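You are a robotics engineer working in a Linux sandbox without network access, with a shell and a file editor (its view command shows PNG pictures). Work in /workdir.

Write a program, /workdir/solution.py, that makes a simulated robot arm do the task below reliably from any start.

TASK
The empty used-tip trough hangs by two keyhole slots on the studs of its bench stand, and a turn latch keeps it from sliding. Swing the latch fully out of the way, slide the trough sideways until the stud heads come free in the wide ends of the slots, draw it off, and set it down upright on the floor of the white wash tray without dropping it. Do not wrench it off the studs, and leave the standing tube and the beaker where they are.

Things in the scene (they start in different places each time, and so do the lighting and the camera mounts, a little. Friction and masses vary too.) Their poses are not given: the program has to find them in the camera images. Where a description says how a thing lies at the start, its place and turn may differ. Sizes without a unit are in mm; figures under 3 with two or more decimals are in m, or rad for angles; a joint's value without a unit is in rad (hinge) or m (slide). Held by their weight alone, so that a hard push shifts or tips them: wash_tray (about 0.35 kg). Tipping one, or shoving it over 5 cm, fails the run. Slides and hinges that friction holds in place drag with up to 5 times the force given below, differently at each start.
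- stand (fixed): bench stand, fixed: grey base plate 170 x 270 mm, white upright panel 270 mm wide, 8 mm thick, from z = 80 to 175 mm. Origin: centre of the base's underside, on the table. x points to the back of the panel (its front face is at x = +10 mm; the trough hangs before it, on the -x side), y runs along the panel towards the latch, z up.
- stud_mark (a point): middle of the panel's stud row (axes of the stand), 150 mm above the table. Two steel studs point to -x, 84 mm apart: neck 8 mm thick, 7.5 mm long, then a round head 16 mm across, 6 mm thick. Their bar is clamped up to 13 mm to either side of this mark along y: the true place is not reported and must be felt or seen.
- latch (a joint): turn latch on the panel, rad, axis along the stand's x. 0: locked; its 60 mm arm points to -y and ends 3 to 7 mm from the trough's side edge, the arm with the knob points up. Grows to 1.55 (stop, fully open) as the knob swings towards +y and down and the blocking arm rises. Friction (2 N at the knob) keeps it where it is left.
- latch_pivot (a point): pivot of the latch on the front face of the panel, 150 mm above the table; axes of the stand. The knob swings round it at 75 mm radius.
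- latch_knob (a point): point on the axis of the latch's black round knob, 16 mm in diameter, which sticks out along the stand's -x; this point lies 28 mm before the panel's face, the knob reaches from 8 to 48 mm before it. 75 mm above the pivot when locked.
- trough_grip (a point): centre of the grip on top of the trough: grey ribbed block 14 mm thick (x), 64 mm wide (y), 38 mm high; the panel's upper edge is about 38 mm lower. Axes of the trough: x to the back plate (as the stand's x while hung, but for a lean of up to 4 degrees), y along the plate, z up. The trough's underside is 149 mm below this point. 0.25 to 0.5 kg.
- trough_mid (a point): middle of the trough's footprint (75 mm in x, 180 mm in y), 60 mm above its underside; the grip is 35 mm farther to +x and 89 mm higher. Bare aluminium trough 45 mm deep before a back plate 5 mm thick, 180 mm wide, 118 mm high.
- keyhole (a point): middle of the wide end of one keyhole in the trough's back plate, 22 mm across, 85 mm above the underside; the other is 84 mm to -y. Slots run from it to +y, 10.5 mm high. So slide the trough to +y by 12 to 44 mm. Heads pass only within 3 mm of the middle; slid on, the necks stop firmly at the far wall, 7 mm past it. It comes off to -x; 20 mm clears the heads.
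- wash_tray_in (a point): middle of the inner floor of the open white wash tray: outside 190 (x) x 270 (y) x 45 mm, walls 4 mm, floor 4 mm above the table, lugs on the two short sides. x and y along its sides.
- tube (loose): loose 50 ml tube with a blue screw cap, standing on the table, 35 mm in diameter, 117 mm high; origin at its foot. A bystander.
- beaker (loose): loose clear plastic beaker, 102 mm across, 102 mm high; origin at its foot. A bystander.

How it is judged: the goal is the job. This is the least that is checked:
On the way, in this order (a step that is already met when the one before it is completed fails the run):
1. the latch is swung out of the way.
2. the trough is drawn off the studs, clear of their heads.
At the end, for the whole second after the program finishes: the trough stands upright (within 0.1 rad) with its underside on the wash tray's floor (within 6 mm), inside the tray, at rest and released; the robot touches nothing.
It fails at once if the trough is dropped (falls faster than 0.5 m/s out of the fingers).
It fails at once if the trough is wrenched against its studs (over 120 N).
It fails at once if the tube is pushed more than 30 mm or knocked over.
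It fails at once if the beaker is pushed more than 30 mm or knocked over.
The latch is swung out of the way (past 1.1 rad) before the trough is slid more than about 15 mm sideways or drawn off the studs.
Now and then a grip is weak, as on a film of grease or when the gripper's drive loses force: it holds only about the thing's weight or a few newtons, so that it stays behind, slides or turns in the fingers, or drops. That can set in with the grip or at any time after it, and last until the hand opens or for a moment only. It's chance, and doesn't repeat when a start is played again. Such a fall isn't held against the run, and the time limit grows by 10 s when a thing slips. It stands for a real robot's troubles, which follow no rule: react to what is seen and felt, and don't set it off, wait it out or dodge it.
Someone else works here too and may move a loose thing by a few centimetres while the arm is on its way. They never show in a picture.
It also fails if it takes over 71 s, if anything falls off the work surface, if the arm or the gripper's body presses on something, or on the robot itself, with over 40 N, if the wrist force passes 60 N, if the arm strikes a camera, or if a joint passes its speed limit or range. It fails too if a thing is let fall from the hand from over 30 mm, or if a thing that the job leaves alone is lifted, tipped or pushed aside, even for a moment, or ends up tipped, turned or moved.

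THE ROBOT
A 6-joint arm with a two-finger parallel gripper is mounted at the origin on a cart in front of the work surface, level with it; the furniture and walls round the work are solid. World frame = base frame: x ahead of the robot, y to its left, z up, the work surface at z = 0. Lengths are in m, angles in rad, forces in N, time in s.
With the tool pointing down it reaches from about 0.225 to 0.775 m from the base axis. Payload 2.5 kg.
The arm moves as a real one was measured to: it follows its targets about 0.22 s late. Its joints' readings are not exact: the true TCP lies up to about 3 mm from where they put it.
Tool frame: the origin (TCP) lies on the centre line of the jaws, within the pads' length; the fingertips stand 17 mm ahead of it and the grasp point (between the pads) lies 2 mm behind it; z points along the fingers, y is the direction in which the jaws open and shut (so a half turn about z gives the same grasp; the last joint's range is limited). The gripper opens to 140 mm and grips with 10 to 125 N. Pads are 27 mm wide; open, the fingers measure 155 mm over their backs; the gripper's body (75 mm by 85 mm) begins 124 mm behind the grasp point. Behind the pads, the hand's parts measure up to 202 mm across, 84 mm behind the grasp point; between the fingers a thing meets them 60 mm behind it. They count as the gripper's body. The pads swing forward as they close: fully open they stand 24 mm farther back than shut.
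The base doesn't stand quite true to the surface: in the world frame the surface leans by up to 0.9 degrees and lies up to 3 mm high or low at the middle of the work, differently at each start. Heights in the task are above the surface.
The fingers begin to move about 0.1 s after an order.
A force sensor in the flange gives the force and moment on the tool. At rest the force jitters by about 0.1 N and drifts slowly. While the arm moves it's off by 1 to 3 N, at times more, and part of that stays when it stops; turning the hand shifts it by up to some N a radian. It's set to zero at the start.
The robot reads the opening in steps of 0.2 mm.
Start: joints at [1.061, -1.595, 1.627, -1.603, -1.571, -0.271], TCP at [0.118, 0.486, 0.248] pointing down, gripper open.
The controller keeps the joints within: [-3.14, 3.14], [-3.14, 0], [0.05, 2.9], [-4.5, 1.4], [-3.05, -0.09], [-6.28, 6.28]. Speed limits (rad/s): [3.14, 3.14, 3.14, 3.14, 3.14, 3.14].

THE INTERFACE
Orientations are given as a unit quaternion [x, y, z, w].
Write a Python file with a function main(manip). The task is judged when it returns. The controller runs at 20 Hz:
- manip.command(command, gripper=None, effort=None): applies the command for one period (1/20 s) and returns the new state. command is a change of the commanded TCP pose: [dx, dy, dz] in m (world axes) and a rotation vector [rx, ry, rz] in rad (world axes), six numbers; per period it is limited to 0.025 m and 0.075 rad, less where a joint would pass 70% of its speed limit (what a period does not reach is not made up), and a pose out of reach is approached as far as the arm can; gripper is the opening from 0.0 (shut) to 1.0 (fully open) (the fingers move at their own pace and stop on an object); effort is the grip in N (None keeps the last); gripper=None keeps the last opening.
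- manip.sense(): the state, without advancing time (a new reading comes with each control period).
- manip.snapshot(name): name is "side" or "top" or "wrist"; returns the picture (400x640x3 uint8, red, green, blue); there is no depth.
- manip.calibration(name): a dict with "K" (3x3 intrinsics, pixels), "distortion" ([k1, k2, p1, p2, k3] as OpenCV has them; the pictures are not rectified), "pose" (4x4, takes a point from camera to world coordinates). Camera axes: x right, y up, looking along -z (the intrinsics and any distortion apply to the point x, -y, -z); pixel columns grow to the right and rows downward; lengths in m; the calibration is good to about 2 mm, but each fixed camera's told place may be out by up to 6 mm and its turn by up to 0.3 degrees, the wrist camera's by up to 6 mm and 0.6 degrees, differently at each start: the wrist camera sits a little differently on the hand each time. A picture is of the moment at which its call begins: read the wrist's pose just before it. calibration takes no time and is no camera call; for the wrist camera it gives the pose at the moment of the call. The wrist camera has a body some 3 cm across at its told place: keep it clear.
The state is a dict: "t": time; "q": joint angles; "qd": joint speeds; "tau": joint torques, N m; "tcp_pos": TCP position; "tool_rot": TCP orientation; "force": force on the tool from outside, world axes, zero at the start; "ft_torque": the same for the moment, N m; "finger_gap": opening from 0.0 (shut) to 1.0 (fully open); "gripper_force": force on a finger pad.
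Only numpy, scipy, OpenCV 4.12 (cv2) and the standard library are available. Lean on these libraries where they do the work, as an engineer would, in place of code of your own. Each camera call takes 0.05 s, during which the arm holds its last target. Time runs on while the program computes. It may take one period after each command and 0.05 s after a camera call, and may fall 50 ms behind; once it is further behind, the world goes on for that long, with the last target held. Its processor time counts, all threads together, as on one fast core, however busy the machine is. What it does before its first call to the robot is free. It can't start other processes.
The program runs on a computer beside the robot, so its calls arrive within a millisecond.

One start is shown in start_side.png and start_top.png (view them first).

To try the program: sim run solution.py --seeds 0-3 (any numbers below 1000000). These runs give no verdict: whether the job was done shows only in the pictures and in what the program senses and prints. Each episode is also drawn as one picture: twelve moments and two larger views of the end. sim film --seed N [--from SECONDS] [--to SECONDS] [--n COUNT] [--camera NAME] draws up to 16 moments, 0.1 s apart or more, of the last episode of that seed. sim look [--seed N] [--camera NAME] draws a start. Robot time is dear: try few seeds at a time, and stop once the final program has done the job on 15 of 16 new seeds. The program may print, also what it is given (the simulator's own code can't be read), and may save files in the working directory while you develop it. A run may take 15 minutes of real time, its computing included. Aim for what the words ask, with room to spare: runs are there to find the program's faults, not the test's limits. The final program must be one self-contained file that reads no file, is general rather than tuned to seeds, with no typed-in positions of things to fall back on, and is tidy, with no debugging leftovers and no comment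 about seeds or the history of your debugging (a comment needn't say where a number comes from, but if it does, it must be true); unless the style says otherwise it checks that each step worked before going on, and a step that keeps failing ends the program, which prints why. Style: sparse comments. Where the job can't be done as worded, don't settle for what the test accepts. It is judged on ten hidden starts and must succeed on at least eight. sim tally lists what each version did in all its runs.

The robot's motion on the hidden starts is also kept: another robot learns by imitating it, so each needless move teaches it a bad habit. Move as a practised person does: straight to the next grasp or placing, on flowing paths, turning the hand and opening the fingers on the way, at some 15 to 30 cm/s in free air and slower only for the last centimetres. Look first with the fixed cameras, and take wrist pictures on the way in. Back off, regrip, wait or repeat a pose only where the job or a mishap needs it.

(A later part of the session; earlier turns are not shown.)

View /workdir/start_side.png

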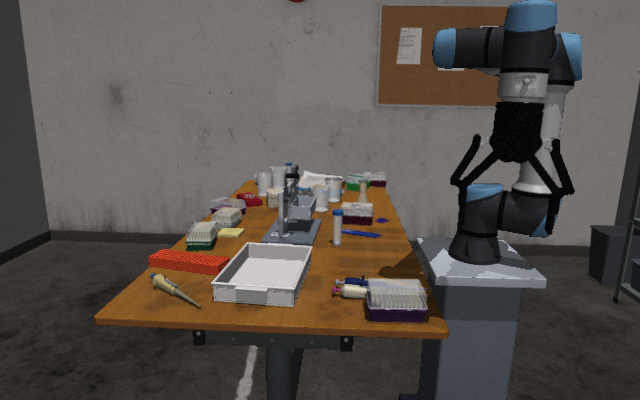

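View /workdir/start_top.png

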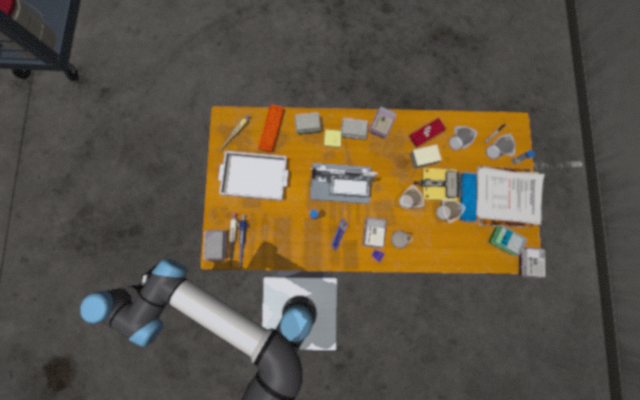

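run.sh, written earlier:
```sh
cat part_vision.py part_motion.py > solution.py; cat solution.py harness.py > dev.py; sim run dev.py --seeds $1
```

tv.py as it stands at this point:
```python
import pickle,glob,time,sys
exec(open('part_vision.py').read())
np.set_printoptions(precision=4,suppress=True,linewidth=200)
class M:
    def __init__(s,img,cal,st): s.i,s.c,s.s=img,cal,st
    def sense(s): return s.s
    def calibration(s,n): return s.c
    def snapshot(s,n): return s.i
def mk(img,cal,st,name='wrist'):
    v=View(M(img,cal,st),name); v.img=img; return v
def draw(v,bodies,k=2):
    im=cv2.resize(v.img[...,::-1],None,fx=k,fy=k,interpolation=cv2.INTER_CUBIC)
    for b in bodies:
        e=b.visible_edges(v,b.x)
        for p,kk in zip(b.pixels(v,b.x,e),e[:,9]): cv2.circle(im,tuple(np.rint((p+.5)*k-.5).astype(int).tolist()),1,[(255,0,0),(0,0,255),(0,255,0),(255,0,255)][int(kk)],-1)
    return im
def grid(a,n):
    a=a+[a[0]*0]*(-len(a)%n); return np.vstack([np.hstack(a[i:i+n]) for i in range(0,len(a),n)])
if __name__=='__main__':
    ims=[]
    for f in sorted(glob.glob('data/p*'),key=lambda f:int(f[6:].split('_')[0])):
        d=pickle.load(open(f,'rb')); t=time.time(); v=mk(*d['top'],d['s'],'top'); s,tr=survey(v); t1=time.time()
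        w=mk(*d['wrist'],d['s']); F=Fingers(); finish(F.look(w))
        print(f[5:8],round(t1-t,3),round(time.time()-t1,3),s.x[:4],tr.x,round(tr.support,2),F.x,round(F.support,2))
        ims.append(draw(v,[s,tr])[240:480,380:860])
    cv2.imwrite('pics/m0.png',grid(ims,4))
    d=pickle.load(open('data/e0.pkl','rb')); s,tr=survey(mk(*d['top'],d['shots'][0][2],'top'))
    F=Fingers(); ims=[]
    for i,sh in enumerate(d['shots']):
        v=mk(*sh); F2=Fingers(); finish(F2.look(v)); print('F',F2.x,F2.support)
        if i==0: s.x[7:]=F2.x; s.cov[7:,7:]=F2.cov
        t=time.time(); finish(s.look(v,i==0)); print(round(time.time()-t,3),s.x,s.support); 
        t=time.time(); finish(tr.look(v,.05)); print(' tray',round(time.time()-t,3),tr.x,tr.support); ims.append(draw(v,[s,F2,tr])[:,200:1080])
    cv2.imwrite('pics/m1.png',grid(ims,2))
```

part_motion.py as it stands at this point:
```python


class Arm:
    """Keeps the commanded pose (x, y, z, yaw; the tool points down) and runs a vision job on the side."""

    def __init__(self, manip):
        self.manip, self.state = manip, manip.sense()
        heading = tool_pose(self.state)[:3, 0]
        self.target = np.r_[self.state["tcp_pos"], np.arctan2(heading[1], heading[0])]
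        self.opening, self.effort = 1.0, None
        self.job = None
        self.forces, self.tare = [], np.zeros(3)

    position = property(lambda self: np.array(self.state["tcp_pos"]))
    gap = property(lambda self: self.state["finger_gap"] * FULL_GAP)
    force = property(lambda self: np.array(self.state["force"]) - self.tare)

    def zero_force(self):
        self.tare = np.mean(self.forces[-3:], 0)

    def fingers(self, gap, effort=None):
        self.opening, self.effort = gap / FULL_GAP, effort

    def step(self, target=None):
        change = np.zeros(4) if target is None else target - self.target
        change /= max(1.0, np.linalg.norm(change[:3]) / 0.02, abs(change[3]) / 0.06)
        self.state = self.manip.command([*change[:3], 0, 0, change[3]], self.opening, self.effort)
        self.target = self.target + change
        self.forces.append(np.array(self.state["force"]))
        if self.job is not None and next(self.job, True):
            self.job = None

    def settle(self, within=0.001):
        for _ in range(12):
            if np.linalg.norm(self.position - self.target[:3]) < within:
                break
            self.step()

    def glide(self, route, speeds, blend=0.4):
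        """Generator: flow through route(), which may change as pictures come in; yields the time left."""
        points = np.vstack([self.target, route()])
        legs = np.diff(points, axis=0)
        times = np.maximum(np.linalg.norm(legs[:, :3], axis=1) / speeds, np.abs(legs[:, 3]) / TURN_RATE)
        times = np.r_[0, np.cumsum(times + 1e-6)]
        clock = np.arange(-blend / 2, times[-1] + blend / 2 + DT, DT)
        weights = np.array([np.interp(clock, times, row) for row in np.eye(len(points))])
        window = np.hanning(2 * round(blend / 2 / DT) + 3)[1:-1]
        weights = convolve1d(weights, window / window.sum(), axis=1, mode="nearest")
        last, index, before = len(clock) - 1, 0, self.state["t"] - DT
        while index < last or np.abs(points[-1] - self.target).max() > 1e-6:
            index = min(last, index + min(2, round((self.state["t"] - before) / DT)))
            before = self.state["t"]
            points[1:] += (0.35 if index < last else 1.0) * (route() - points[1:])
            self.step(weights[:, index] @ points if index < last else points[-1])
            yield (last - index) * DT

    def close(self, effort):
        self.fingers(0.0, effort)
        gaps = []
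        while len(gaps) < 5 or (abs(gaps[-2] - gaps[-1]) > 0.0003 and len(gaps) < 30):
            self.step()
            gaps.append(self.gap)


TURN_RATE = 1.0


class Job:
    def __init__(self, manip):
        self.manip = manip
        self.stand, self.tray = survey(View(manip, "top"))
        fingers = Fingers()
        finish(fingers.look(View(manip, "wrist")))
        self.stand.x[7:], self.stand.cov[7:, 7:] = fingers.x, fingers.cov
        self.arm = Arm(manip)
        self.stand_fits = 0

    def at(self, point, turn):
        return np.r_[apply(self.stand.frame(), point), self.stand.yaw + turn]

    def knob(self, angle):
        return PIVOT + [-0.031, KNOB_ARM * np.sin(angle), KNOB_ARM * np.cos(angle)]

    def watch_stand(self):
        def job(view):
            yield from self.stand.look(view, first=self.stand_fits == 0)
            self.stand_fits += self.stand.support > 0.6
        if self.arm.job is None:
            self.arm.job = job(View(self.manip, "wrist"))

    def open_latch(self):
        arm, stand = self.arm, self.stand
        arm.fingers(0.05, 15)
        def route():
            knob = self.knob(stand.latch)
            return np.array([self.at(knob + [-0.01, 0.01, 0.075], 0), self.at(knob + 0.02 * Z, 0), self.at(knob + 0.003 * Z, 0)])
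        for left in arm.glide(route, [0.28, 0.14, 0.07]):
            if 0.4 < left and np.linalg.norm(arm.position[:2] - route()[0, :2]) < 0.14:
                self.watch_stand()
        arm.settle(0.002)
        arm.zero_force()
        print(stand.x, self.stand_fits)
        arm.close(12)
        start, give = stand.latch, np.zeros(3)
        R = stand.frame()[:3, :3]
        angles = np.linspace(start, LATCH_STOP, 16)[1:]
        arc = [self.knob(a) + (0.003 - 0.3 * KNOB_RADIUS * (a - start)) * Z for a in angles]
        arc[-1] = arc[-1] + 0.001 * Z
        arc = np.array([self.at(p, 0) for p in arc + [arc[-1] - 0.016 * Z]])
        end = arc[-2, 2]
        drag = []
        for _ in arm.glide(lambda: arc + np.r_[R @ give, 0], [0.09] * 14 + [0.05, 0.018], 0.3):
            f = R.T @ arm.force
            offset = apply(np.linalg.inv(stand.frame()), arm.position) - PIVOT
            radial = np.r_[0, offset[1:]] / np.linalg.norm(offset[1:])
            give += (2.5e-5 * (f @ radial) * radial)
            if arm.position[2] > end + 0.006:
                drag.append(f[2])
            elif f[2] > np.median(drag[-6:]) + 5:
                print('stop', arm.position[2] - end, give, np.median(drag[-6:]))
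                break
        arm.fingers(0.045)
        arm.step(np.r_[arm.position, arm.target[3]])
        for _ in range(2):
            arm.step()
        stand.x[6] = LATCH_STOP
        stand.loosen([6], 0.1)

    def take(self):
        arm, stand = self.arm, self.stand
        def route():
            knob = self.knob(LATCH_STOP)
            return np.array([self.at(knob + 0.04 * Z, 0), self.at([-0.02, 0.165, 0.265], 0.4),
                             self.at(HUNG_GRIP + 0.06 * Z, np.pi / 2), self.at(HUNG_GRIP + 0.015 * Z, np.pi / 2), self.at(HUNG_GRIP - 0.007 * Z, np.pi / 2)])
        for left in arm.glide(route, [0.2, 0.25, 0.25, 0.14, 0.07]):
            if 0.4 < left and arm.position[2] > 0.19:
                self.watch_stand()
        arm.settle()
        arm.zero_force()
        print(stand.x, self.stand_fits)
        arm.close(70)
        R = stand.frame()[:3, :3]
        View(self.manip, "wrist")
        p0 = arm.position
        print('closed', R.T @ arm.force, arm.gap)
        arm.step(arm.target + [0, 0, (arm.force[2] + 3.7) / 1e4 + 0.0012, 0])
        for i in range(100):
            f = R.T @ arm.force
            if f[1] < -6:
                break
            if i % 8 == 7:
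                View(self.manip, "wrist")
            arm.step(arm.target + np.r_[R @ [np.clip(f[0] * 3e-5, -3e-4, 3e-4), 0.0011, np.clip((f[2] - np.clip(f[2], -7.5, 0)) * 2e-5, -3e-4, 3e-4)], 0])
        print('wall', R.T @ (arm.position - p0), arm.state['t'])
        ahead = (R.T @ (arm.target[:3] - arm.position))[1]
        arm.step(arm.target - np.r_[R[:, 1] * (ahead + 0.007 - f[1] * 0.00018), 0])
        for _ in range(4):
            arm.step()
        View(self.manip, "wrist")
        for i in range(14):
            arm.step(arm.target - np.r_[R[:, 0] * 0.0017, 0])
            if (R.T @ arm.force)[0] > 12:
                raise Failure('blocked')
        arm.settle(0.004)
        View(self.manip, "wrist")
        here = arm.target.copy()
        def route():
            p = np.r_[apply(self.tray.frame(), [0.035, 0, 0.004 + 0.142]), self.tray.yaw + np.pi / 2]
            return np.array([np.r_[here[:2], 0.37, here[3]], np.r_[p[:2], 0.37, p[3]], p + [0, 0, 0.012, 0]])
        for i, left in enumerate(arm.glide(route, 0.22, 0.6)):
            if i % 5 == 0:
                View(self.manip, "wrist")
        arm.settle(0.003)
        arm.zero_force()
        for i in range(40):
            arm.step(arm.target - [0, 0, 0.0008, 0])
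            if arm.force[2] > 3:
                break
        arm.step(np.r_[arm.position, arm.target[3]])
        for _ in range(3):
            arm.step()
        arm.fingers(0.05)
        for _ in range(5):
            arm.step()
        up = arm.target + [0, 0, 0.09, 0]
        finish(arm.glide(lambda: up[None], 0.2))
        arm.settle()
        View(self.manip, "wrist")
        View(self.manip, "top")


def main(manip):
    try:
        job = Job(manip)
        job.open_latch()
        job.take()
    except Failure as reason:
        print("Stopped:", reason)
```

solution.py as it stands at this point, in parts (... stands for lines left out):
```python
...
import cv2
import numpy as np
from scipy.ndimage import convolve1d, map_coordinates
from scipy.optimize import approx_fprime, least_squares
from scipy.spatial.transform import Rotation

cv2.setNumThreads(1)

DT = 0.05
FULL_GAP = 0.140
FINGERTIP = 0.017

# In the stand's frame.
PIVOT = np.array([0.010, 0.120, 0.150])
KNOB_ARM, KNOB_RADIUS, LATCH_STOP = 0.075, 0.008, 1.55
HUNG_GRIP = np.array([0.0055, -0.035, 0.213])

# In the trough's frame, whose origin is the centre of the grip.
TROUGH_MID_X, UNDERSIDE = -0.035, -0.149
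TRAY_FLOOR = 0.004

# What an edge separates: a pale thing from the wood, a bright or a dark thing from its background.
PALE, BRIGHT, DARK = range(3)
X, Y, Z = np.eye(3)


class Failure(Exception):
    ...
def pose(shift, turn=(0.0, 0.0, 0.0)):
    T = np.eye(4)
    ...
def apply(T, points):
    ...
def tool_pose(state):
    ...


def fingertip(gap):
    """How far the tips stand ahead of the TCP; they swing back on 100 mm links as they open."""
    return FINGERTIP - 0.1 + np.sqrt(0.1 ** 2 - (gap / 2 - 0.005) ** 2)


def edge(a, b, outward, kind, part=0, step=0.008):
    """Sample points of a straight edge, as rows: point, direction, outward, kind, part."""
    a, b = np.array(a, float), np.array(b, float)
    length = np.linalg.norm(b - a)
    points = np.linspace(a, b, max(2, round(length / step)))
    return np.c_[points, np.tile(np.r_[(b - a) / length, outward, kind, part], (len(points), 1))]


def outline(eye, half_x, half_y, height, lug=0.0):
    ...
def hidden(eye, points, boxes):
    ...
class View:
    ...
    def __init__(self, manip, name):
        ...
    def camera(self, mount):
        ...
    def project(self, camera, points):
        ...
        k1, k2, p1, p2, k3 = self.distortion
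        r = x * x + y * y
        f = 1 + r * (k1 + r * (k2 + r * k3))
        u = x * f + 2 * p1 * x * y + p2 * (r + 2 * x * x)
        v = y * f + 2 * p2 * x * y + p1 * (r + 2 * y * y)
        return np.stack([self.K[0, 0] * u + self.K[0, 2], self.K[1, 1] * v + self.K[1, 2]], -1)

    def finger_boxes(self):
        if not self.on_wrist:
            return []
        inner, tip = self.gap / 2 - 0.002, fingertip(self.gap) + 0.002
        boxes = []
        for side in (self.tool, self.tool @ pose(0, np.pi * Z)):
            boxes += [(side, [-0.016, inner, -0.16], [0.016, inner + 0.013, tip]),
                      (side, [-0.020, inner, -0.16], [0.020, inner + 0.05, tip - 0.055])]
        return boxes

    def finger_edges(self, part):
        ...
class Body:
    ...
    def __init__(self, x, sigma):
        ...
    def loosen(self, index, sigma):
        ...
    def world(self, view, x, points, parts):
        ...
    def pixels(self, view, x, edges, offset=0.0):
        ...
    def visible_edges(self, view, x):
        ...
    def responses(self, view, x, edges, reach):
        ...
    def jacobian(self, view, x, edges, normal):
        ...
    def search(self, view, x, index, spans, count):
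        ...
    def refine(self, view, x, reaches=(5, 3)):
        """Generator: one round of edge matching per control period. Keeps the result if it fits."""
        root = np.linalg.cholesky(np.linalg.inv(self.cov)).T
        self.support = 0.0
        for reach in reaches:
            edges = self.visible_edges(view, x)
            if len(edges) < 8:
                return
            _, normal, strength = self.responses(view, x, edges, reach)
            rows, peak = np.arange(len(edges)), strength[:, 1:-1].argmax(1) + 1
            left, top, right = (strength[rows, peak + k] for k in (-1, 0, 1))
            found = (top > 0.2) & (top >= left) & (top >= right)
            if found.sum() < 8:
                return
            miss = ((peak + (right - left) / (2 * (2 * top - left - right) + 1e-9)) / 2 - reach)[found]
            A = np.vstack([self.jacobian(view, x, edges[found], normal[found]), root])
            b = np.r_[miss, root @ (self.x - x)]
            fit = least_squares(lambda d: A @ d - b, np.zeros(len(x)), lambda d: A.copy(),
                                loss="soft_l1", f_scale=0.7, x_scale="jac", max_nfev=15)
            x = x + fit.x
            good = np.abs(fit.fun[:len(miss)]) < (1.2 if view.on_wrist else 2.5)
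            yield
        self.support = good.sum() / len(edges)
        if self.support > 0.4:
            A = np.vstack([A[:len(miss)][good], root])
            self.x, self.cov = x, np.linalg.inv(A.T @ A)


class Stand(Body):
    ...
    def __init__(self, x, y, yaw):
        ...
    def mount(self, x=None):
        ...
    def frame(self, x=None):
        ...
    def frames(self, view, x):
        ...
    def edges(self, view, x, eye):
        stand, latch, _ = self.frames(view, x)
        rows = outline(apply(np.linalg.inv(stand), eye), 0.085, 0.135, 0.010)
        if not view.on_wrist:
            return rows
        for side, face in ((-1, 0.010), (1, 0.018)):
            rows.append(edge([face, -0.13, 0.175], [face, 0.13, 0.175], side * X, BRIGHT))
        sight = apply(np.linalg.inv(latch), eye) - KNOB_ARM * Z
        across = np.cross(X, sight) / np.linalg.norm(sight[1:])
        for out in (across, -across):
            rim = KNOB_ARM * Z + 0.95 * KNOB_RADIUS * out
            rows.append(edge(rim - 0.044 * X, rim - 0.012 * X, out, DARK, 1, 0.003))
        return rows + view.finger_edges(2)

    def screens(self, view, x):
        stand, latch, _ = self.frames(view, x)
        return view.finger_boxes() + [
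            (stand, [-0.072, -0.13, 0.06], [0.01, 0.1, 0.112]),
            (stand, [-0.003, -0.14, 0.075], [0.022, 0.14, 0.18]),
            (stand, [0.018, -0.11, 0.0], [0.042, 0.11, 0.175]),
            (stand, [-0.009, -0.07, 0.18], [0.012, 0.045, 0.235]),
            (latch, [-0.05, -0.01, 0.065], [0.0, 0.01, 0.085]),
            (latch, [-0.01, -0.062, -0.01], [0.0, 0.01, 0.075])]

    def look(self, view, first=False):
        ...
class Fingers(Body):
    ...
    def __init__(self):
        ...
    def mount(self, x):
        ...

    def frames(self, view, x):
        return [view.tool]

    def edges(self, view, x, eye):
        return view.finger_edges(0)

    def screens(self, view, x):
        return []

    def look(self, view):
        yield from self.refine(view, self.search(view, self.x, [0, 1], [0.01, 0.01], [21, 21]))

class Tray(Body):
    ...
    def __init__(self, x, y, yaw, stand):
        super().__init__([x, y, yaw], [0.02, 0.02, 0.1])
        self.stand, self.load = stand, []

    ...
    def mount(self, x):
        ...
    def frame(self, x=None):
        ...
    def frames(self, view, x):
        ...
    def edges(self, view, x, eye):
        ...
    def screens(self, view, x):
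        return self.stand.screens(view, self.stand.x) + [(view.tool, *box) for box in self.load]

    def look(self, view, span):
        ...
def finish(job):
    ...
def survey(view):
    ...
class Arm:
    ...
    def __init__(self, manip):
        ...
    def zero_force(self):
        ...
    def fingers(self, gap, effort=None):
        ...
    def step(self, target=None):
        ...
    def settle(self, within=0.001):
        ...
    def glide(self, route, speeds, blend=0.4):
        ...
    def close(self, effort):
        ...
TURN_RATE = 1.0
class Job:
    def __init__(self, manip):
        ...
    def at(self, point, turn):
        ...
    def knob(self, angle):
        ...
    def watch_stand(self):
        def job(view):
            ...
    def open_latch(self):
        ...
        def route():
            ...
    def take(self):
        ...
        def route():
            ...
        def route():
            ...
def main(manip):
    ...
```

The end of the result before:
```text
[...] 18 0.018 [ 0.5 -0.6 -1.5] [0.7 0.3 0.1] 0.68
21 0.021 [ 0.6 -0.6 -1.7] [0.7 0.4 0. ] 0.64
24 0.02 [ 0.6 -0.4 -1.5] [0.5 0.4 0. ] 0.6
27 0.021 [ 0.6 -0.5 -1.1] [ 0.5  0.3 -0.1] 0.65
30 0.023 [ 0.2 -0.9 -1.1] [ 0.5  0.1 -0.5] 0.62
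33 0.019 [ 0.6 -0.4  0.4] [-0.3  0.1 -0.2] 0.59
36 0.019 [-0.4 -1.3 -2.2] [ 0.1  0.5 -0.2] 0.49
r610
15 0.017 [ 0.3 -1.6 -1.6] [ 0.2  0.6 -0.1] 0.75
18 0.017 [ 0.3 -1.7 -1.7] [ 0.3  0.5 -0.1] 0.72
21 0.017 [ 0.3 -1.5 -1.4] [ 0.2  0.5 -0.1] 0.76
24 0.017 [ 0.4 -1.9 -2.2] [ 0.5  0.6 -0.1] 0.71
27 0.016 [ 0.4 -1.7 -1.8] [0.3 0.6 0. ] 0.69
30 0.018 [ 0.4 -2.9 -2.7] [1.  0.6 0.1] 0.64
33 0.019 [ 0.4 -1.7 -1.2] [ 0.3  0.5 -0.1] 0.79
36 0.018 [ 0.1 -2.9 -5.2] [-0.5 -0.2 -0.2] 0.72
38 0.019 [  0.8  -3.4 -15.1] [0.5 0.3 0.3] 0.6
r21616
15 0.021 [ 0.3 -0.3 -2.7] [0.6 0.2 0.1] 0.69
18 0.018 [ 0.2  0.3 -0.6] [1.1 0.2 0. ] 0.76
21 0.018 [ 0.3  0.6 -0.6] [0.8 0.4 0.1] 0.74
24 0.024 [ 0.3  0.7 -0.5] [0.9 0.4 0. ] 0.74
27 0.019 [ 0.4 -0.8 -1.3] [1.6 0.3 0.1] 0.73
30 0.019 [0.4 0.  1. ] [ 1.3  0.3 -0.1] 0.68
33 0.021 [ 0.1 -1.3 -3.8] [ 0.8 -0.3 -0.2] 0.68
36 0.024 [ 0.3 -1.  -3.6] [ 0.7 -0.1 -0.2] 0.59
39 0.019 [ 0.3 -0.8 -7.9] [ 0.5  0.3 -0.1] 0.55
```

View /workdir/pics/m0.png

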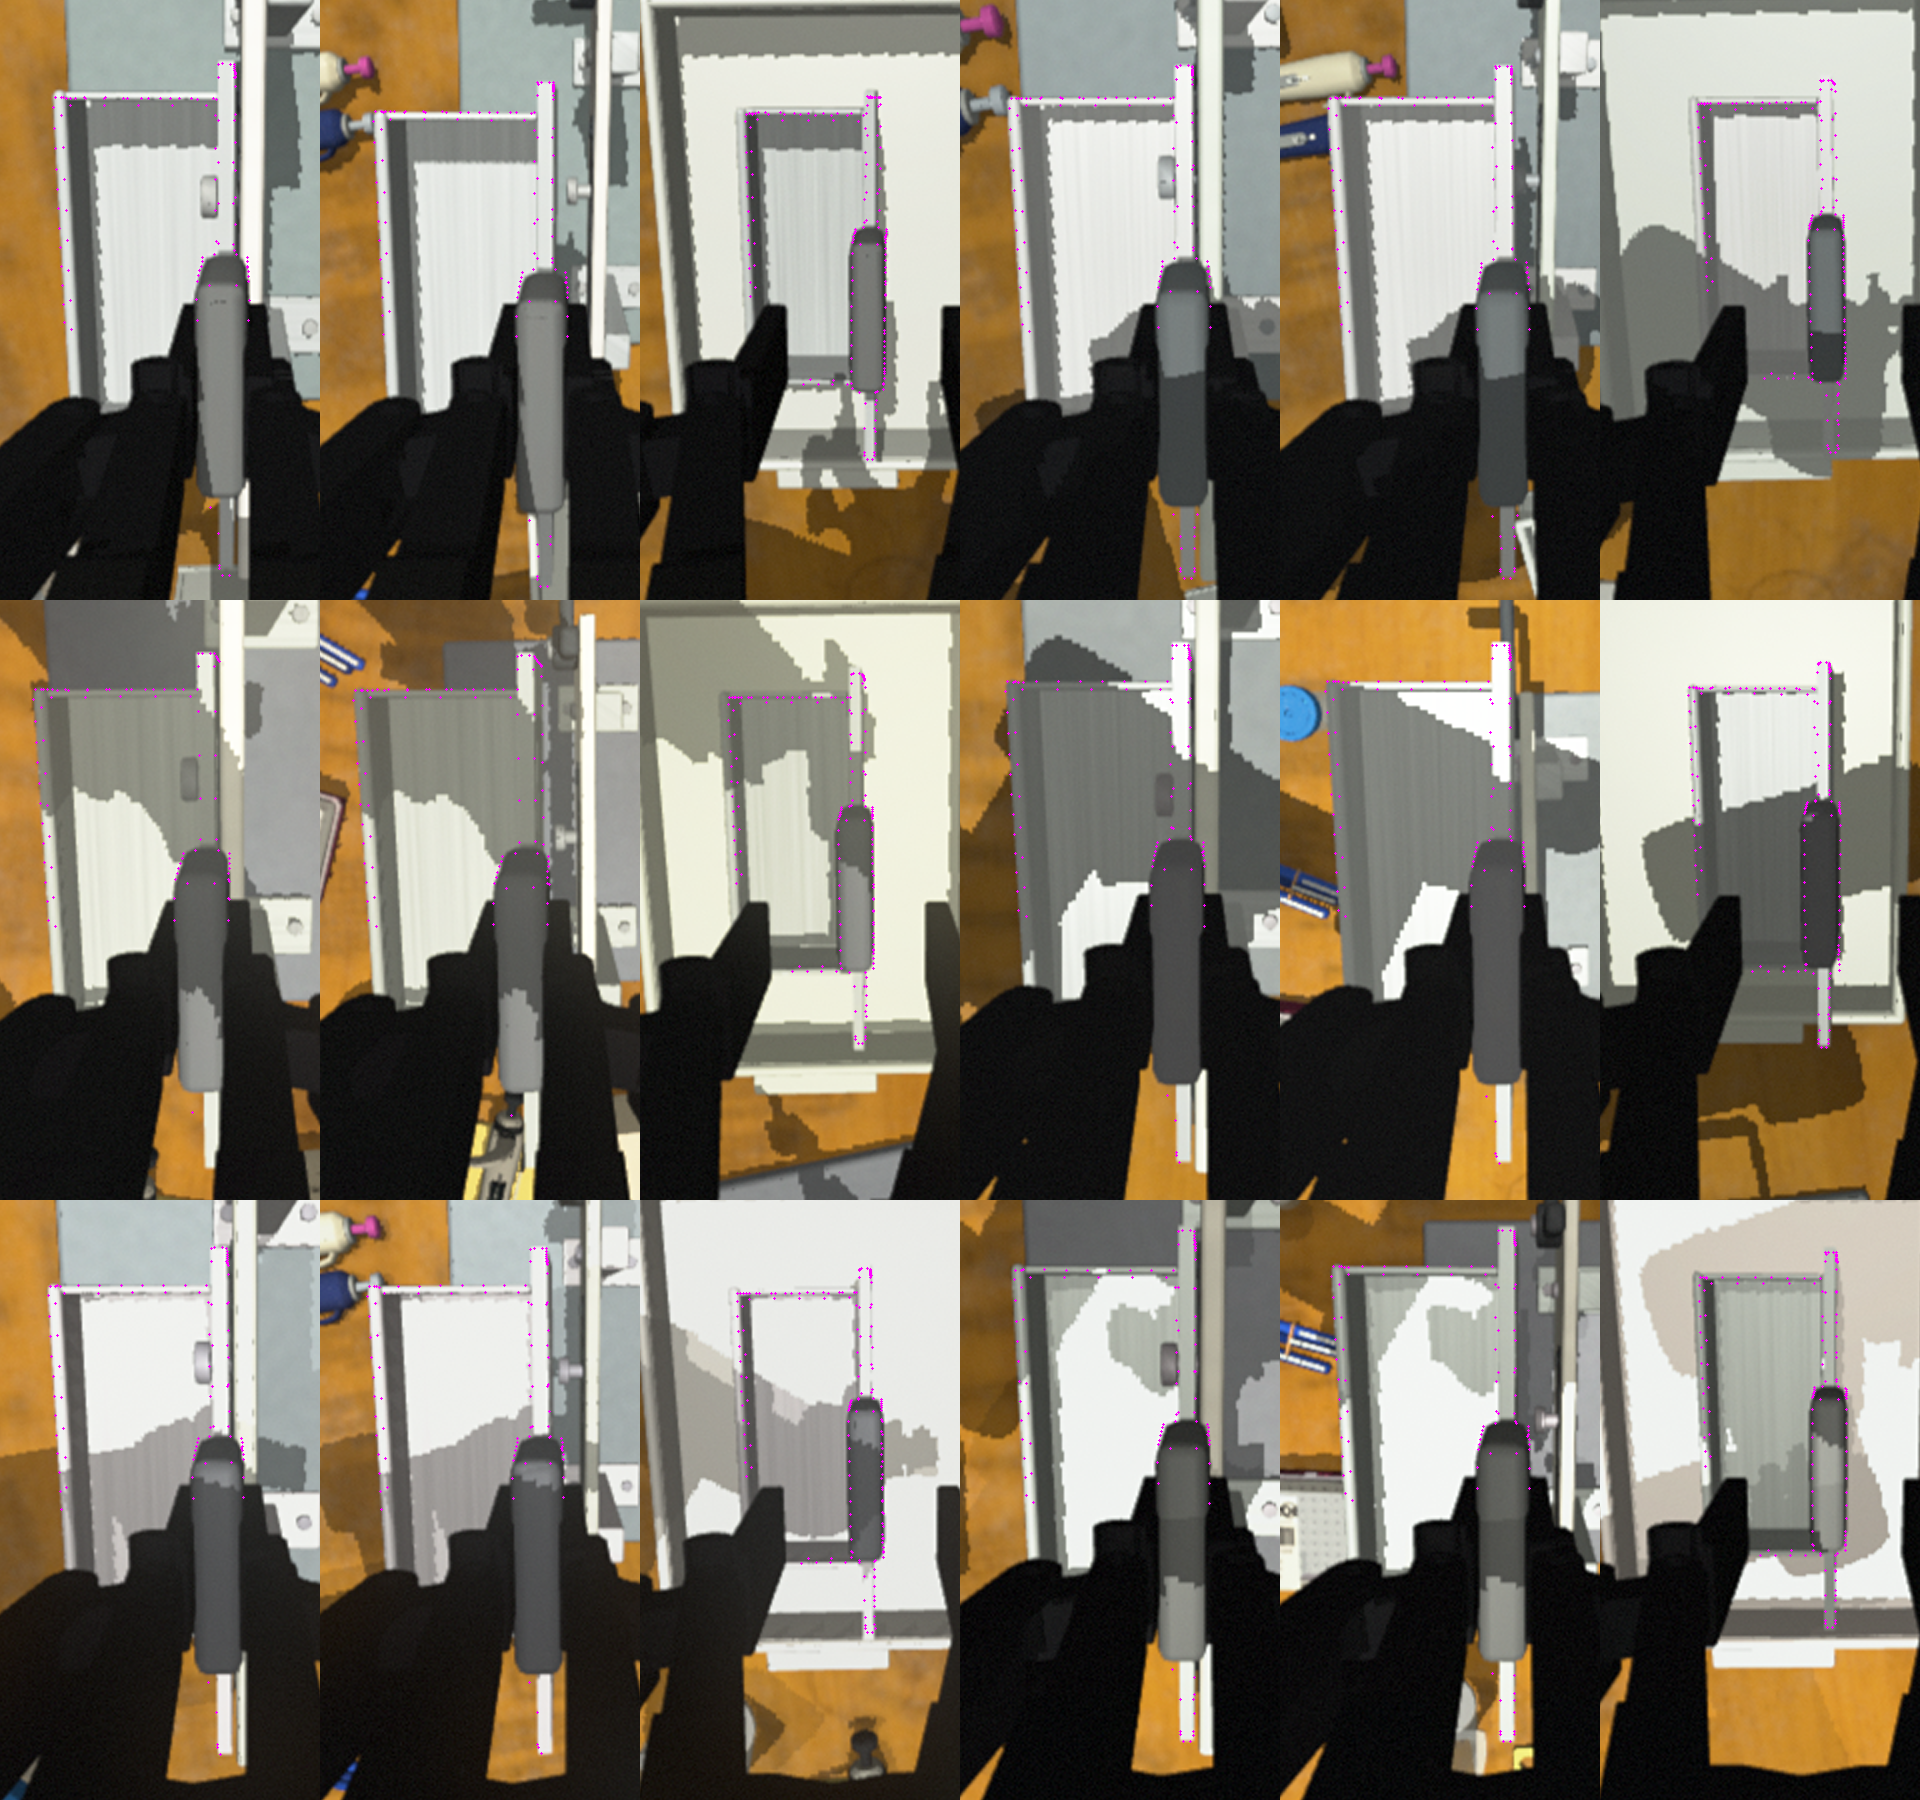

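```bash
cd /workdir; python3 - <<'E'
s=open('part_vision.py').read()
a=s.index("        sight = apply(np.linalg.inv(latch), eye)"); b=s.index("    def screens",a)
s=s[:a]+'''        return rows + self.knob_edges(apply(np.linalg.inv(latch), eye), KNOB_ARM * Z, 1) + view.finger_edges(2)

    @staticmethod
    def knob_edges(eye, centre, part):
        across = np.cross(X, eye - centre)
        across /= np.linalg.norm(across)
        rims = [(centre + 0.95 * KNOB_RADIUS * out, out) for out in (across, -across)]
        return [edge(rim - 0.044 * X, rim - 0.012 * X, out, DARK, part, 0.003) for rim, out in rims]

    def knob_scores(self, view, angles):
        """How well the knob's outline matches the picture at each latch angle."""
        eye = apply(np.linalg.inv(self.frame()), view.camera(self.mount())[:3, 3])
        edges = np.vstack([row for a in angles for row in self.knob_edges(eye, PIVOT + swung(a), 0)])
        _, strength = self.responses(view, self.x, edges, 1)
        sides = strength.mean(1).clip(0, 0.5).reshape(len(angles), 2, -1).mean(2)
        return 2 * sides.min(1)

'''+s[b:]
s=s.replace('''def edge(a, b,''','''def swung(angle):
    """From the latch's pivot to the knob's axis."""
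    return KNOB_ARM * np.array([0.0, np.sin(angle), np.cos(angle)])


def edge(a, b,''',1)
s=s.replace('''        inner, tip = self.gap / 2 - 0.002, fingertip(self.gap) + 0.002''','''        inner, tip = self.gap / 2 - margin, fingertip(self.gap) + margin''').replace("def finger_boxes(self):","def finger_boxes(self, margin=0.002):")
s=s.replace("return own + view.finger_boxes() +","return own + view.finger_boxes(-0.001) +")
s=s.replace('''        self.stand, self.load = stand, []''','''        self.stand, self.load = stand, None''')
s=s.replace('''        return self.stand.screens(view, self.stand.x) + [(view.tool, *box) for box in self.load]''','''        boxes = self.stand.screens(view, self.stand.x)
        if self.load is not None:
            boxes += [(view.tool @ self.load, np.add(low, -0.008), np.add(high, 0.008))
                      for low, high in (PLATE_BOX, BIN_BOX)]
        return boxes''')
s=s.replace("if self.support > 0.4:","if self.support > self.needed:").replace('''    limit = 0.95  #''','''    needed = 0.55  # share of the visible outline that must match
    limit = 0.95  #''').replace("    limit = 0.995\n","    needed, limit = 0.4, 0.995\n")
s=s.replace("TRAY_FLOOR = 0.004\n","\n# In the tray's frame.\nTRAY_INSIDE, TRAY_FLOOR = np.array([0.091, 0.131]), 0.004\n")
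s=s.replace("HUNG_GRIP = np.array([0.0055, -0.035, 0.213])","HUNG_GRIP = np.array([0.0055, -0.035, 0.213])\nWALL_PAST_MIDDLE = 0.007")
s=s.replace("FINGERTIP = 0.017\n","FINGERTIP = 0.017\nTURN_RATE = 1.0\nCRUISE = 0.26\nCLEAR_GAP = 0.045\nLIGHT_GRIP, FIRM_GRIP, HARD_GRIP = 12, 70, 125\nTRIES = 4\n")
open('part_vision.py','w').write(s)
s=open('part_motion.py').read()
a=s.index("    def close(self")
s=s[:a]+'''    def move(self, goal, speed):
        finish(self.glide(lambda: goal[None], speed))

    def shift(self, change):
        self.step(self.target + np.r_[change, 0])

    def halt(self, offset=0.0):
        """Pull the target back to where the lagging arm is now."""
        self.step(np.r_[self.position + offset, self.target[3]])

    def close(self, effort, width):
        """Shut the fingers; True if they stop on something of about this width."""
        self.opening, self.effort = 0.0, effort
        self.step()
        self.step()
        self.zero_force()
        for count in range(30):
            before = self.gap
            self.step()
            if count > 0 and abs(self.gap - before) < 0.0005:
                break
        return abs(self.gap - width) < 0.006

    def open(self, gap):
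        self.opening = gap / FULL_GAP
        for _ in range(3):
            self.step()

    def feel(self, direction, distance):
        """Creep straight up (1) or down (-1); the height at which something resists, or None."""
        free = np.mean(self.forces[-3:], 0)[2]
        for _ in range(round(distance / 0.0008)):
            self.shift(direction * 0.0008 * Z)
            if direction * (free - self.forces[-1][2]) > 3:
                height = self.position[2]
                self.halt()
                return height
        return None


class Job:
    def __init__(self, manip):
        self.manip = manip
        self.stand, self.tray = survey(View(manip, "top"))
        fingers = Fingers()
        finish(fingers.look(View(manip, "wrist")))
        self.stand.x[7:], self.stand.cov[7:, 7:] = fingers.x, fingers.cov
        self.arm = Arm(manip)
        self.stand_fits, self.last_picture = 0, 0.0
        self.hold, self.hold_turn = np.zeros(3), np.pi / 2  # the hand in the trough's frame

    def at(self, point, turn):
        """Hand pose at a point in the stand's frame; the jaws shut along its y, or its x if turned."""
        return np.r_[apply(self.stand.frame(), point), self.stand.yaw + turn]

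    def local(self, point):
        return apply(np.linalg.inv(self.stand.frame()), point)

    def held(self, tool):
        """The trough's frame for a pose of the hand."""
        return tool @ pose(0, np.pi * X) @ pose(0, -self.hold_turn * Z) @ pose(-self.hold)

    def glance(self, job, interval=0.3):
        """Take a wrist picture on the move and work it through over the next periods."""
        if self.arm.job is None and self.arm.state["t"] > self.last_picture + interval - DT / 2:
            self.last_picture = self.arm.state["t"]
            self.arm.job = job(View(self.manip, "wrist"))

    def finish_glance(self):
        finish(self.arm.job or ())

    def see_stand(self, view):
        yield from self.stand.look(view, first=self.stand_fits == 0)
        self.stand_fits += self.stand.support > self.stand.needed

    def knob(self, angle):
        return PIVOT + swung(angle) + [-0.031, 0, 0.003]

    def reach_knob(self):
        arm, stand = self.arm, self.stand

        def route():
            knob = self.knob(max(stand.latch, 0.0))
            return np.array([self.at([knob[0] - 0.01, knob[1] + 0.01, 0.30], 0),
                             self.at(knob + 0.02 * Z, 0), self.at(knob, 0)])

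        arm.opening = 0.05 / FULL_GAP
        for left in arm.glide(route, [CRUISE, 0.14, 0.07]):
            if left > 0.45 and np.linalg.norm(arm.position[:2] - route()[0, :2]) < 0.15:
                self.glance(self.see_stand, 0.25)
            elif left <= 0.45 and self.stand_fits == 0:
                raise Failure("the wrist camera does not find the stand")

    def swing_latch(self):
        """Lead the knob round its arc, giving way along the radius, until the stop is felt."""
        arm, axes = self.arm, self.stand.frame()[:3, :3]
        start = np.clip(self.stand.latch, 0.0, LATCH_STOP - 0.1)
        angles = np.linspace(start, LATCH_STOP - 0.05, 13)[1:]
        points = [self.knob(a) - 0.3 * KNOB_RADIUS * (a - start) * Z for a in angles]  # it rolls up the pads
        arc = np.array([self.at(p, 0) for p in points + [points[-1] - 0.022 * Z]])
        speeds = np.r_[np.clip(0.22 * (LATCH_STOP - angles + 0.12), 0, 0.11), 0.016]
        give, drag = np.zeros(3), []
        for _ in arm.glide(lambda: arc + np.r_[axes @ give, 0], speeds, 0.3):
            force, radial = axes.T @ arm.force, (self.local(arm.position) - PIVOT) * [0, 1, 1]
            give += 2.5e-5 * (force @ radial) * radial / (radial @ radial)
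            near_stop = arm.position[2] < arc[-2, 2] + 0.008 and len(drag) > 8
            if near_stop and force[2] > np.median(drag[-8:]) + 4 or np.linalg.norm(force) > 35:
                break
            drag.append(force[2])
        arm.halt(0.001 * Z)

    def reach_grip(self):
        """From the knob to the trough's grip, checking the latch on the way; False if it is not open."""
        arm, stand = self.arm, self.stand
        start = self.local(arm.target[:3])
        angles = np.arange(0, 1.66, 0.03)
        scores = np.zeros(len(angles))

        def see_latch(view):
            scores[:] += stand.knob_scores(view, angles)
            stand.x[6] = angles[scores.argmax()]
            stand.loosen([6], 0.1)
            yield
            yield from self.see_stand(view)

        def route():
            grip = HUNG_GRIP - 0.007 * Z
            return np.array([self.at(start + 0.04 * Z, 0), self.at([-0.02, 0.165, 0.27], 0.35),
                             self.at(grip + 0.065 * Z, np.pi / 2), self.at(grip + 0.02 * Z, np.pi / 2),
                             self.at(grip, np.pi / 2)])

        for left in arm.glide(route, [0.2, CRUISE, CRUISE, 0.14, 0.07]):
            if left > 1.1:
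                if self.local(arm.position)[2] > 0.22:
                    self.glance(see_latch)
            elif scores.max() < 0.5 or angles[scores.argmax()] < 1.38:
                self.finish_glance()
                if scores.max() < 0.5:
                    raise Failure("the latch's knob is not in sight")
                return False
            elif left > 0.5:
                self.glance(self.see_stand)
        print('latch', angles[scores.argmax()], scores.max(), stand.x)
        return True

    def open_latch(self):
        for _ in range(TRIES):
            self.reach_knob()
            print('knob', self.stand.x, self.stand_fits)
            if self.arm.close(LIGHT_GRIP, 2 * KNOB_RADIUS):
                self.swing_latch()
            self.arm.open(CLEAR_GAP)
            if self.reach_grip():
                return
            print("The latch is not fully open; taking the knob again.")
        raise Failure("the latch does not open")

    def lag_in_hand(self, view):
        """Where the trough is along its length, from its expected place in the hand."""
        frame = self.held(view.tool)
        slides = np.arange(-0.05, 0.03, 0.001)
        shifts = lattice(frame[:3, 1:3].T, slides, [0, -0.003, -0.006])
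        return np.repeat(slides, 3)[Trough(frame, self.stand).scores(view, shifts, 2).argmax()]

    def centre_necks(self, may_have_sunk):
        """Take the trough's weight and lift it until the necks are halfway up their openings."""
        arm = self.arm
        arm.shift(((arm.force[2] + 3.7) / 1e4 + 0.0012) * Z)
        if may_have_sunk:
            hanging = arm.target[2] - 0.0012
            for _ in range(22):
                if arm.force[2] < -9 or arm.weak:
                    break
                arm.shift(0.0007 * Z)
            top = arm.position[2]
            arm.step(np.r_[arm.target[:2], (hanging + top) / 2, arm.target[3]])
            print('centre', top - hanging)
            for _ in range(5):
                arm.step()

    def slide(self):
        """Slide until the necks meet the far wall, then back to the middle; False if the grip slips."""
        arm, axes = self.arm, self.stand.frame()[:3, :3]
        lags = [0.0]

        def see_trough(view):
            yield
            lags.append(self.lag_in_hand(view))

        while self.local(arm.position)[1] + self.hold[1] < HUNG_GRIP[1] + 0.062:
            force = axes.T @ arm.force
            if arm.weak or abs(lags[-1]) > 0.008:
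                break
            if force[1] < -6:
                back = WALL_PAST_MIDDLE - force[1] / 5500  # the hand has yielded a little
                arm.shift(axes[:, 1] * (axes[:, 1] @ (arm.position - arm.target[:3]) - back))
                for _ in range(4):
                    arm.step()
                self.hold[1] -= lags[-1]
                print('wall', self.local(arm.position), np.round(lags, 3))
                return not arm.weak
            self.glance(see_trough, 0.6)
            give = np.clip([3e-5 * force[0], 0, 2e-5 * (force[2] - np.clip(force[2], -7.5, 0))], -3e-4, 3e-4)
            arm.shift(axes @ (give + 0.0012 * Y))
        print('slide fail', arm.state['t'], arm.weak, lags)
        arm.halt()
        return False

    def draw_off(self):
        """Pull the plate over the heads; if they catch, or the grip weakens in time, go back."""
        arm, outward = self.arm, -self.stand.frame()[:3, 0]
        start = arm.target.copy()
        for _ in range(25):
            drawn = (arm.position - start[:3]) @ outward
            if drawn > 0.015:
                return True
            if arm.force @ outward < -10 or (arm.weak and drawn < 0.008):
                break
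            arm.shift(0.0017 * outward)
        print('draw fail', drawn, arm.force, arm.weak)
        arm.step(start)
        arm.settle()
        return False

    def regrip_on_studs(self):
        """Let the trough hang on its studs again and line the fingers up with it."""
        arm = self.arm
        if not arm.weak and arm.force[2] < -1.5:
            for _ in range(12):
                arm.shift(-0.0008 * Z)
                if arm.force[2] > -1.5:
                    break
            arm.halt()
        arm.open(CLEAR_GAP)
        arm.step()
        self.finish_glance()
        self.hold = np.array([0, 0, -0.007])
        along = self.local(arm.position)[1] + self.lag_in_hand(View(self.manip, "wrist"))
        arm.move(self.at([HUNG_GRIP[0], along, HUNG_GRIP[2] - 0.007], np.pi / 2), 0.08)

    def unhook(self):
        arm = self.arm
        self.hold = np.array([0, 0, -0.007])
        for attempt in range(TRIES):
            if arm.close(FIRM_GRIP, 0.014) and not arm.weak:
                self.centre_necks(may_have_sunk=attempt > 0)
                if self.slide() and self.draw_off():
                    self.hold[2] = self.local(arm.position)[2] - (HUNG_GRIP[2] + 0.001)
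                    return
            print("The trough slipped or caught; taking a new grip.")
            self.regrip_on_studs()
        raise Failure("the trough does not come off its studs")

    def carry(self):
        """Carry the trough to the tray and set it down; False if it is lost or lands on something else."""
        arm, tray = self.arm, self.tray
        start, width = arm.target.copy(), arm.gap
        here = self.local(start[:3])
        side = np.sign(self.local(tray.frame()[:3, 3])[1])
        standing = self.hold[2] - FOOT[2]
        height = standing + (0.18 if side > 0 else 0.145)  # over the knob, or only the tube
        lead = [np.r_[start[:2], apply(self.stand.frame(), [*here[:2], height])[2], start[3]]]
        if side * here[1] < 0.235:
            front = min(here[0], HUNG_GRIP[0] - 0.027)
            turn = start[3] - self.stand.yaw
            lead = [self.at([front, here[1], here[2] + 0.012], turn), self.at([front, here[1], height], turn),
                    self.at([front, side * 0.245, height], self.hold_turn)]
        slipped = False

        def route():
            spot = self.hold - FOOT + TRAY_FLOOR * Z
            drop = [[*spot[:2], height - 0.01], spot + 0.05 * Z, spot + (0.045 if slipped else 0.007) * Z]
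            return np.array(lead + [np.r_[apply(tray.frame(), p), tray.yaw + self.hold_turn] for p in drop])

        tray.load = self.held(np.eye(4))
        speeds = [0.1] * (len(lead) > 1) + [0.22, CRUISE, CRUISE][:len(lead) + (len(lead) == 1)] + [0.22, 0.09]
        for left in arm.glide(route, speeds, 0.5):
            if arm.gap < width - 0.006:
                return False
            if arm.weak:
                slipped, arm.effort = True, HARD_GRIP
            if np.linalg.norm(arm.force) > 20:
                arm.halt()
                raise Failure("the trough ran into something on its way")
            if left > 0.3 and np.linalg.norm(arm.position[:2] - route()[-1, :2]) < 0.1:
                self.glance(lambda view: tray.look(view, 0.05))
        floor = route()[-1, 2] - (0.045 if slipped else 0.007)
        touch = arm.feel(-1, arm.target[2] - floor + 0.012)
        print('touch', touch and touch - floor, tray.x, tray.support)
        return touch is not None

    def let_go(self):
        arm = self.arm
        arm.open(arm.gap + 0.03)
        arm.step()
        arm.move(arm.target + [0, 0, 0.08, 0], 0.2)
        self.finish_glance()

    def in_tray(self, trough):
        frame = np.linalg.inv(self.tray.frame()) @ trough.frame()
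        corners = apply(frame, FOOT + lattice([X, Y], [-0.0375, 0.0375], [-0.09, 0.09]))
        return (frame[2, 2] > np.cos(0.08) and (np.abs(corners[:, :2]) < TRAY_INSIDE + 0.004).all())

    def deliver(self):
        arm = self.arm
        if not self.carry():
            raise Failure('lost')
        expected = self.held(tool_pose(arm.state))
        self.let_go()
        view = View(self.manip, "wrist")
        steps = np.arange(-0.02, 0.021, 0.002)
        trough = find_trough(view, self.stand, [expected], lattice([X, Y], steps, steps), 2)
        print('end', self.in_tray(trough), trough.support, (np.linalg.inv(self.tray.frame()) @ trough.frame())[:3].ravel())


def main(manip):
    try:
        job = Job(manip)
        job.open_latch()
        job.unhook()
        job.deliver()
    except Failure as reason:
        print("Stopped:", reason)
'''
s=s.replace('''    def fingers(self, gap, effort=None):
        self.opening, self.effort = gap / FULL_GAP, effort

''','').replace('''
    def zero_force''','''    weak = property(lambda self: self.state["gripper_force"] < 0.7 * FIRM_GRIP)

    def zero_force''')
open('part_motion.py','w').write(s)
s=open('harness.py').read()
s=s.replace("        name=","""        F=np.array([np.linalg.norm(r['force']) for c,g,e,r in L.log]); print('end t',L.log[-1][3]['t'],'Fmax %.0f at %.2f'%(F.max(),L.log[F.argmax()][3]['t']))
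        name=""")
open('harness.py','w').write(s)
E
sh run.sh 6-13 | grep -v drawn
```

```text
seed 6: stopped at 8.89 s: the force at the wrist passed 60 N (8.89 s)
  peaks (forces smoothed over 0.04 s; joint_speed as a share of its limit): {'wrist_N': 60.15, 'joint_speed': 0.45}
  printed:
    knob [ 0.5679  0.173   0.0003 -0.0389  0.0015 -0.046  -0.     -0.0038  0.0032 -0.0064 -0.0029 -0.0054 -0.0038] 4
    latch 1.56 2.3282548996738415 [ 0.569   0.1716  0.0017 -0.0391 -0.0025 -0.0524  1.5375 -0.004   0.0029 -0.0068 -0.0016 -0.0063 -0.0036]
    end t 8.85 Fmax 45 at 8.85
    log r53128
seed 7: ran (18.55 s)
  peaks (forces smoothed over 0.04 s; joint_speed as a share of its limit): {'wrist_N': 25.09, 'joint_speed': 0.45}
  printed:
    knob [ 0.562  -0.0963  0.0016 -0.1005  0.0044 -0.0075  0.0366  0.001   0.0006 -0.0025  0.0055  0.0024 -0.0049] 4
    latch 1.6199999999999999 3.0850042867931453 [ 0.5613 -0.0961  0.0025 -0.1006  0.0063 -0.0093  1.574   0.0008  0.0002 -0.0028  0.0078  0.0016 -0.0055]
    wall [ 0.0052 -0.0078  0.208 ] [ 0.    -0.002 -0.002 -0.001]
    touch 0.0030248363914419096 [0.5438 0.2797 0.1051] 0.5961538461538461
    end True 0.6289308176100629 [ 1.     -0.0043  0.0073  0.0355  0.0044  0.9998 -0.0191 -0.0019 -0.0072  0.0191  0.9998  0.1537]
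    end t 17.2 Fmax 27 at 6.10
    log r63176
seed 8: ran (17.95 s)
  peaks (forces smoothed over 0.04 s; joint_speed as a share of its limit): {'wrist_N': 24.18, 'joint_speed': 0.45}; upsets: ['wash_tray was moved 16 mm at 14.3 s']
  printed:
    knob [ 0.5463  0.1659 -0.0017  0.123  -0.002   0.0025  0.0332  0.0016  0.002  -0.0026  0.0034  0.0043  0.0068] 4
    latch 1.6199999999999999 2.79250602659854 [ 0.5454  0.1651 -0.001   0.1269 -0.0059  0.0019  1.593   0.0012  0.0018 -0.0031  0.0042  0.0028  0.0055]
    wall [ 0.0055 -0.0081  0.2079] [ 0.    -0.003 -0.003 -0.002]
    touch -0.001078516567776161 [ 0.605  -0.1835 -0.0306] 0.5849056603773585
    end True 0.654320987654321 [ 0.9999 -0.0031  0.0139  0.0354  0.003   1.      0.0063 -0.0022 -0.0139 -0.0063  0.9999  0.1452]
    end t 16.6 Fmax 27 at 5.60
    log r82699
seed 9: ran (18.9 s)
  peaks (forces smoothed over 0.04 s; joint_speed as a share of its limit): {'wrist_N': 27.11, 'joint_speed': 0.43}; upsets: ['wash_tray was moved 22 mm at 5.8 s']
  printed:
    knob [ 0.5918 -0.1222 -0.0013  0.1197 -0.0005  0.0039  0.     -0.0027  0.001  -0.0032 -0.0005  0.0043  0.0019] 4
    latch 1.6199999999999999 0.9303218304687603 [ 0.5889 -0.1233 -0.0013  0.1234 -0.009   0.0058  1.6145 -0.0035  0.0015 -0.0037 -0.003   0.0007  0.0003]
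    wall [ 0.0054 -0.0048  0.2078] [ 0.    -0.001 -0.001 -0.001]
    touch 0.002173212997057833 [0.5452 0.1956 0.1337] 0.5555555555555556
    end True 0.4906832298136646 [ 0.9999 -0.0009 -0.0126  0.0362  0.0008  1.     -0.0047  0.0006  0.0126  0.0047  0.9999  0.1532]
    end t 17.55 Fmax 28 at 6.45
    log r41844
seed 10: ran (19.6 s)
  peaks (forces smoothed over 0.04 s; joint_speed as a share of its limit): {'wrist_N': 30.65, 'joint_speed': 0.42}
  printed:
    knob [ 0.6068 -0.3123 -0.0017 -0.058   0.0016  0.0026  0.0459  0.0027  0.0022  0.0021  0.0052 -0.0014 -0.0028] 3
    latch 1.56 3.011417921028333 [ 0.6041 -0.3131 -0.0012 -0.0572  0.0044  0.0069  1.577   0.0016  0.0029  0.0014  0.0021 -0.0061 -0.0031]
    wall [ 0.0056 -0.0079  0.2077] [ 0.    -0.001 -0.002 -0.001]
    touch 0.0013742096062387132 [0.5763 0.1104 0.1195] 0.5961538461538461
    end True 0.5341614906832298 [ 0.9999  0.001   0.0105  0.0359 -0.0007  0.9998 -0.0214 -0.0021 -0.0105  0.0214  0.9997  0.1523]
    end t 18.25 Fmax 32 at 6.85
    log r94383
seed 11: ran (18.1 s)
  peaks (forces smoothed over 0.04 s; joint_speed as a share of its limit): {'wrist_N': 18.73, 'joint_speed': 0.46}
  printed:
    knob [ 0.4879  0.1244  0.0001 -0.1854 -0.0032 -0.0017  0.0675 -0.0021  0.0053  0.0012 -0.0007  0.0058  0.003 ] 3
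    latch 1.65 1.311387108510191 [ 0.4873  0.1235 -0.0013 -0.1698 -0.0008 -0.0065  1.5724 -0.0022  0.0045  0.0005  0.0028  0.0057  0.0019]
    wall [ 0.005  -0.0053  0.2084] [0. 0. 0. 0.]
    touch 0.0014436955703277243 [ 0.5567 -0.28   -0.1019] 0.5769230769230769
    end True 0.7266666666666667 [ 1.      0.0052 -0.0083  0.0355 -0.005   0.9997  0.023   0.0002  0.0085 -0.0229  0.9997  0.1544]
    end t 16.75 Fmax 20 at 5.45
    log r42508
seed 12: ran (19.3 s)
  peaks (forces smoothed over 0.04 s; joint_speed as a share of its limit): {'wrist_N': 25.54, 'joint_speed': 0.43}
  printed:
    knob [ 0.5971 -0.2524  0.0027 -0.1199 -0.0025 -0.0092  0.0421 -0.      0.0005 -0.0059 -0.0016  0.0014  0.0031] 3
    latch 1.5899999999999999 3.5206424308906907 [ 0.5957 -0.2546  0.0038 -0.1189 -0.0082 -0.0098  1.5682 -0.0013 -0.0001 -0.0067  0.0013 -0.004   0.0025]
    wall [ 0.0054 -0.0152  0.2076] [ 0.    -0.002 -0.002 -0.002]
    touch 0.0014014642653225884 [ 0.5781  0.2058 -0.1034] 0.5882352941176471
    end True 0.631578947368421 [ 1.     -0.0042  0.0055  0.035   0.0042  1.      0.0069 -0.0011 -0.0055 -0.0069  1.      0.1477]
    end t 17.95 Fmax 27 at 6.75
    log r18023
seed 13: ran (19.3 s)
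  peaks (forces smoothed over 0.04 s; joint_speed as a share of its limit): {'wrist_N': 27.68, 'joint_speed': 0.43}
  printed:
    knob [ 0.6119 -0.1792 -0.0007 -0.0871  0.0009  0.0005  0.0331 -0.0035  0.0011 -0.004  -0.0002  0.0042  0.0025] 4
    latch 1.6199999999999999 1.9002319891446018 [ 0.6104 -0.179  -0.0002 -0.0857 -0.0015  0.0038  1.6239 -0.0043  0.0017 -0.0044 -0.0029  0.0012  0.003 ]
    wall [ 0.005  -0.008   0.2078] [ 0.    -0.002 -0.002 -0.002]
    touch 0.003150195462741423 [ 0.5884  0.2435 -0.1389] 0.6037735849056604
    end True 0.5099337748344371 [ 1.     -0.0009  0.0016  0.0357  0.0009  0.9999 -0.0114 -0.001  -0.0016  0.0114  0.9999  0.1564]
    end t 17.95 Fmax 28 at 6.65
    log r81763
8 run
```

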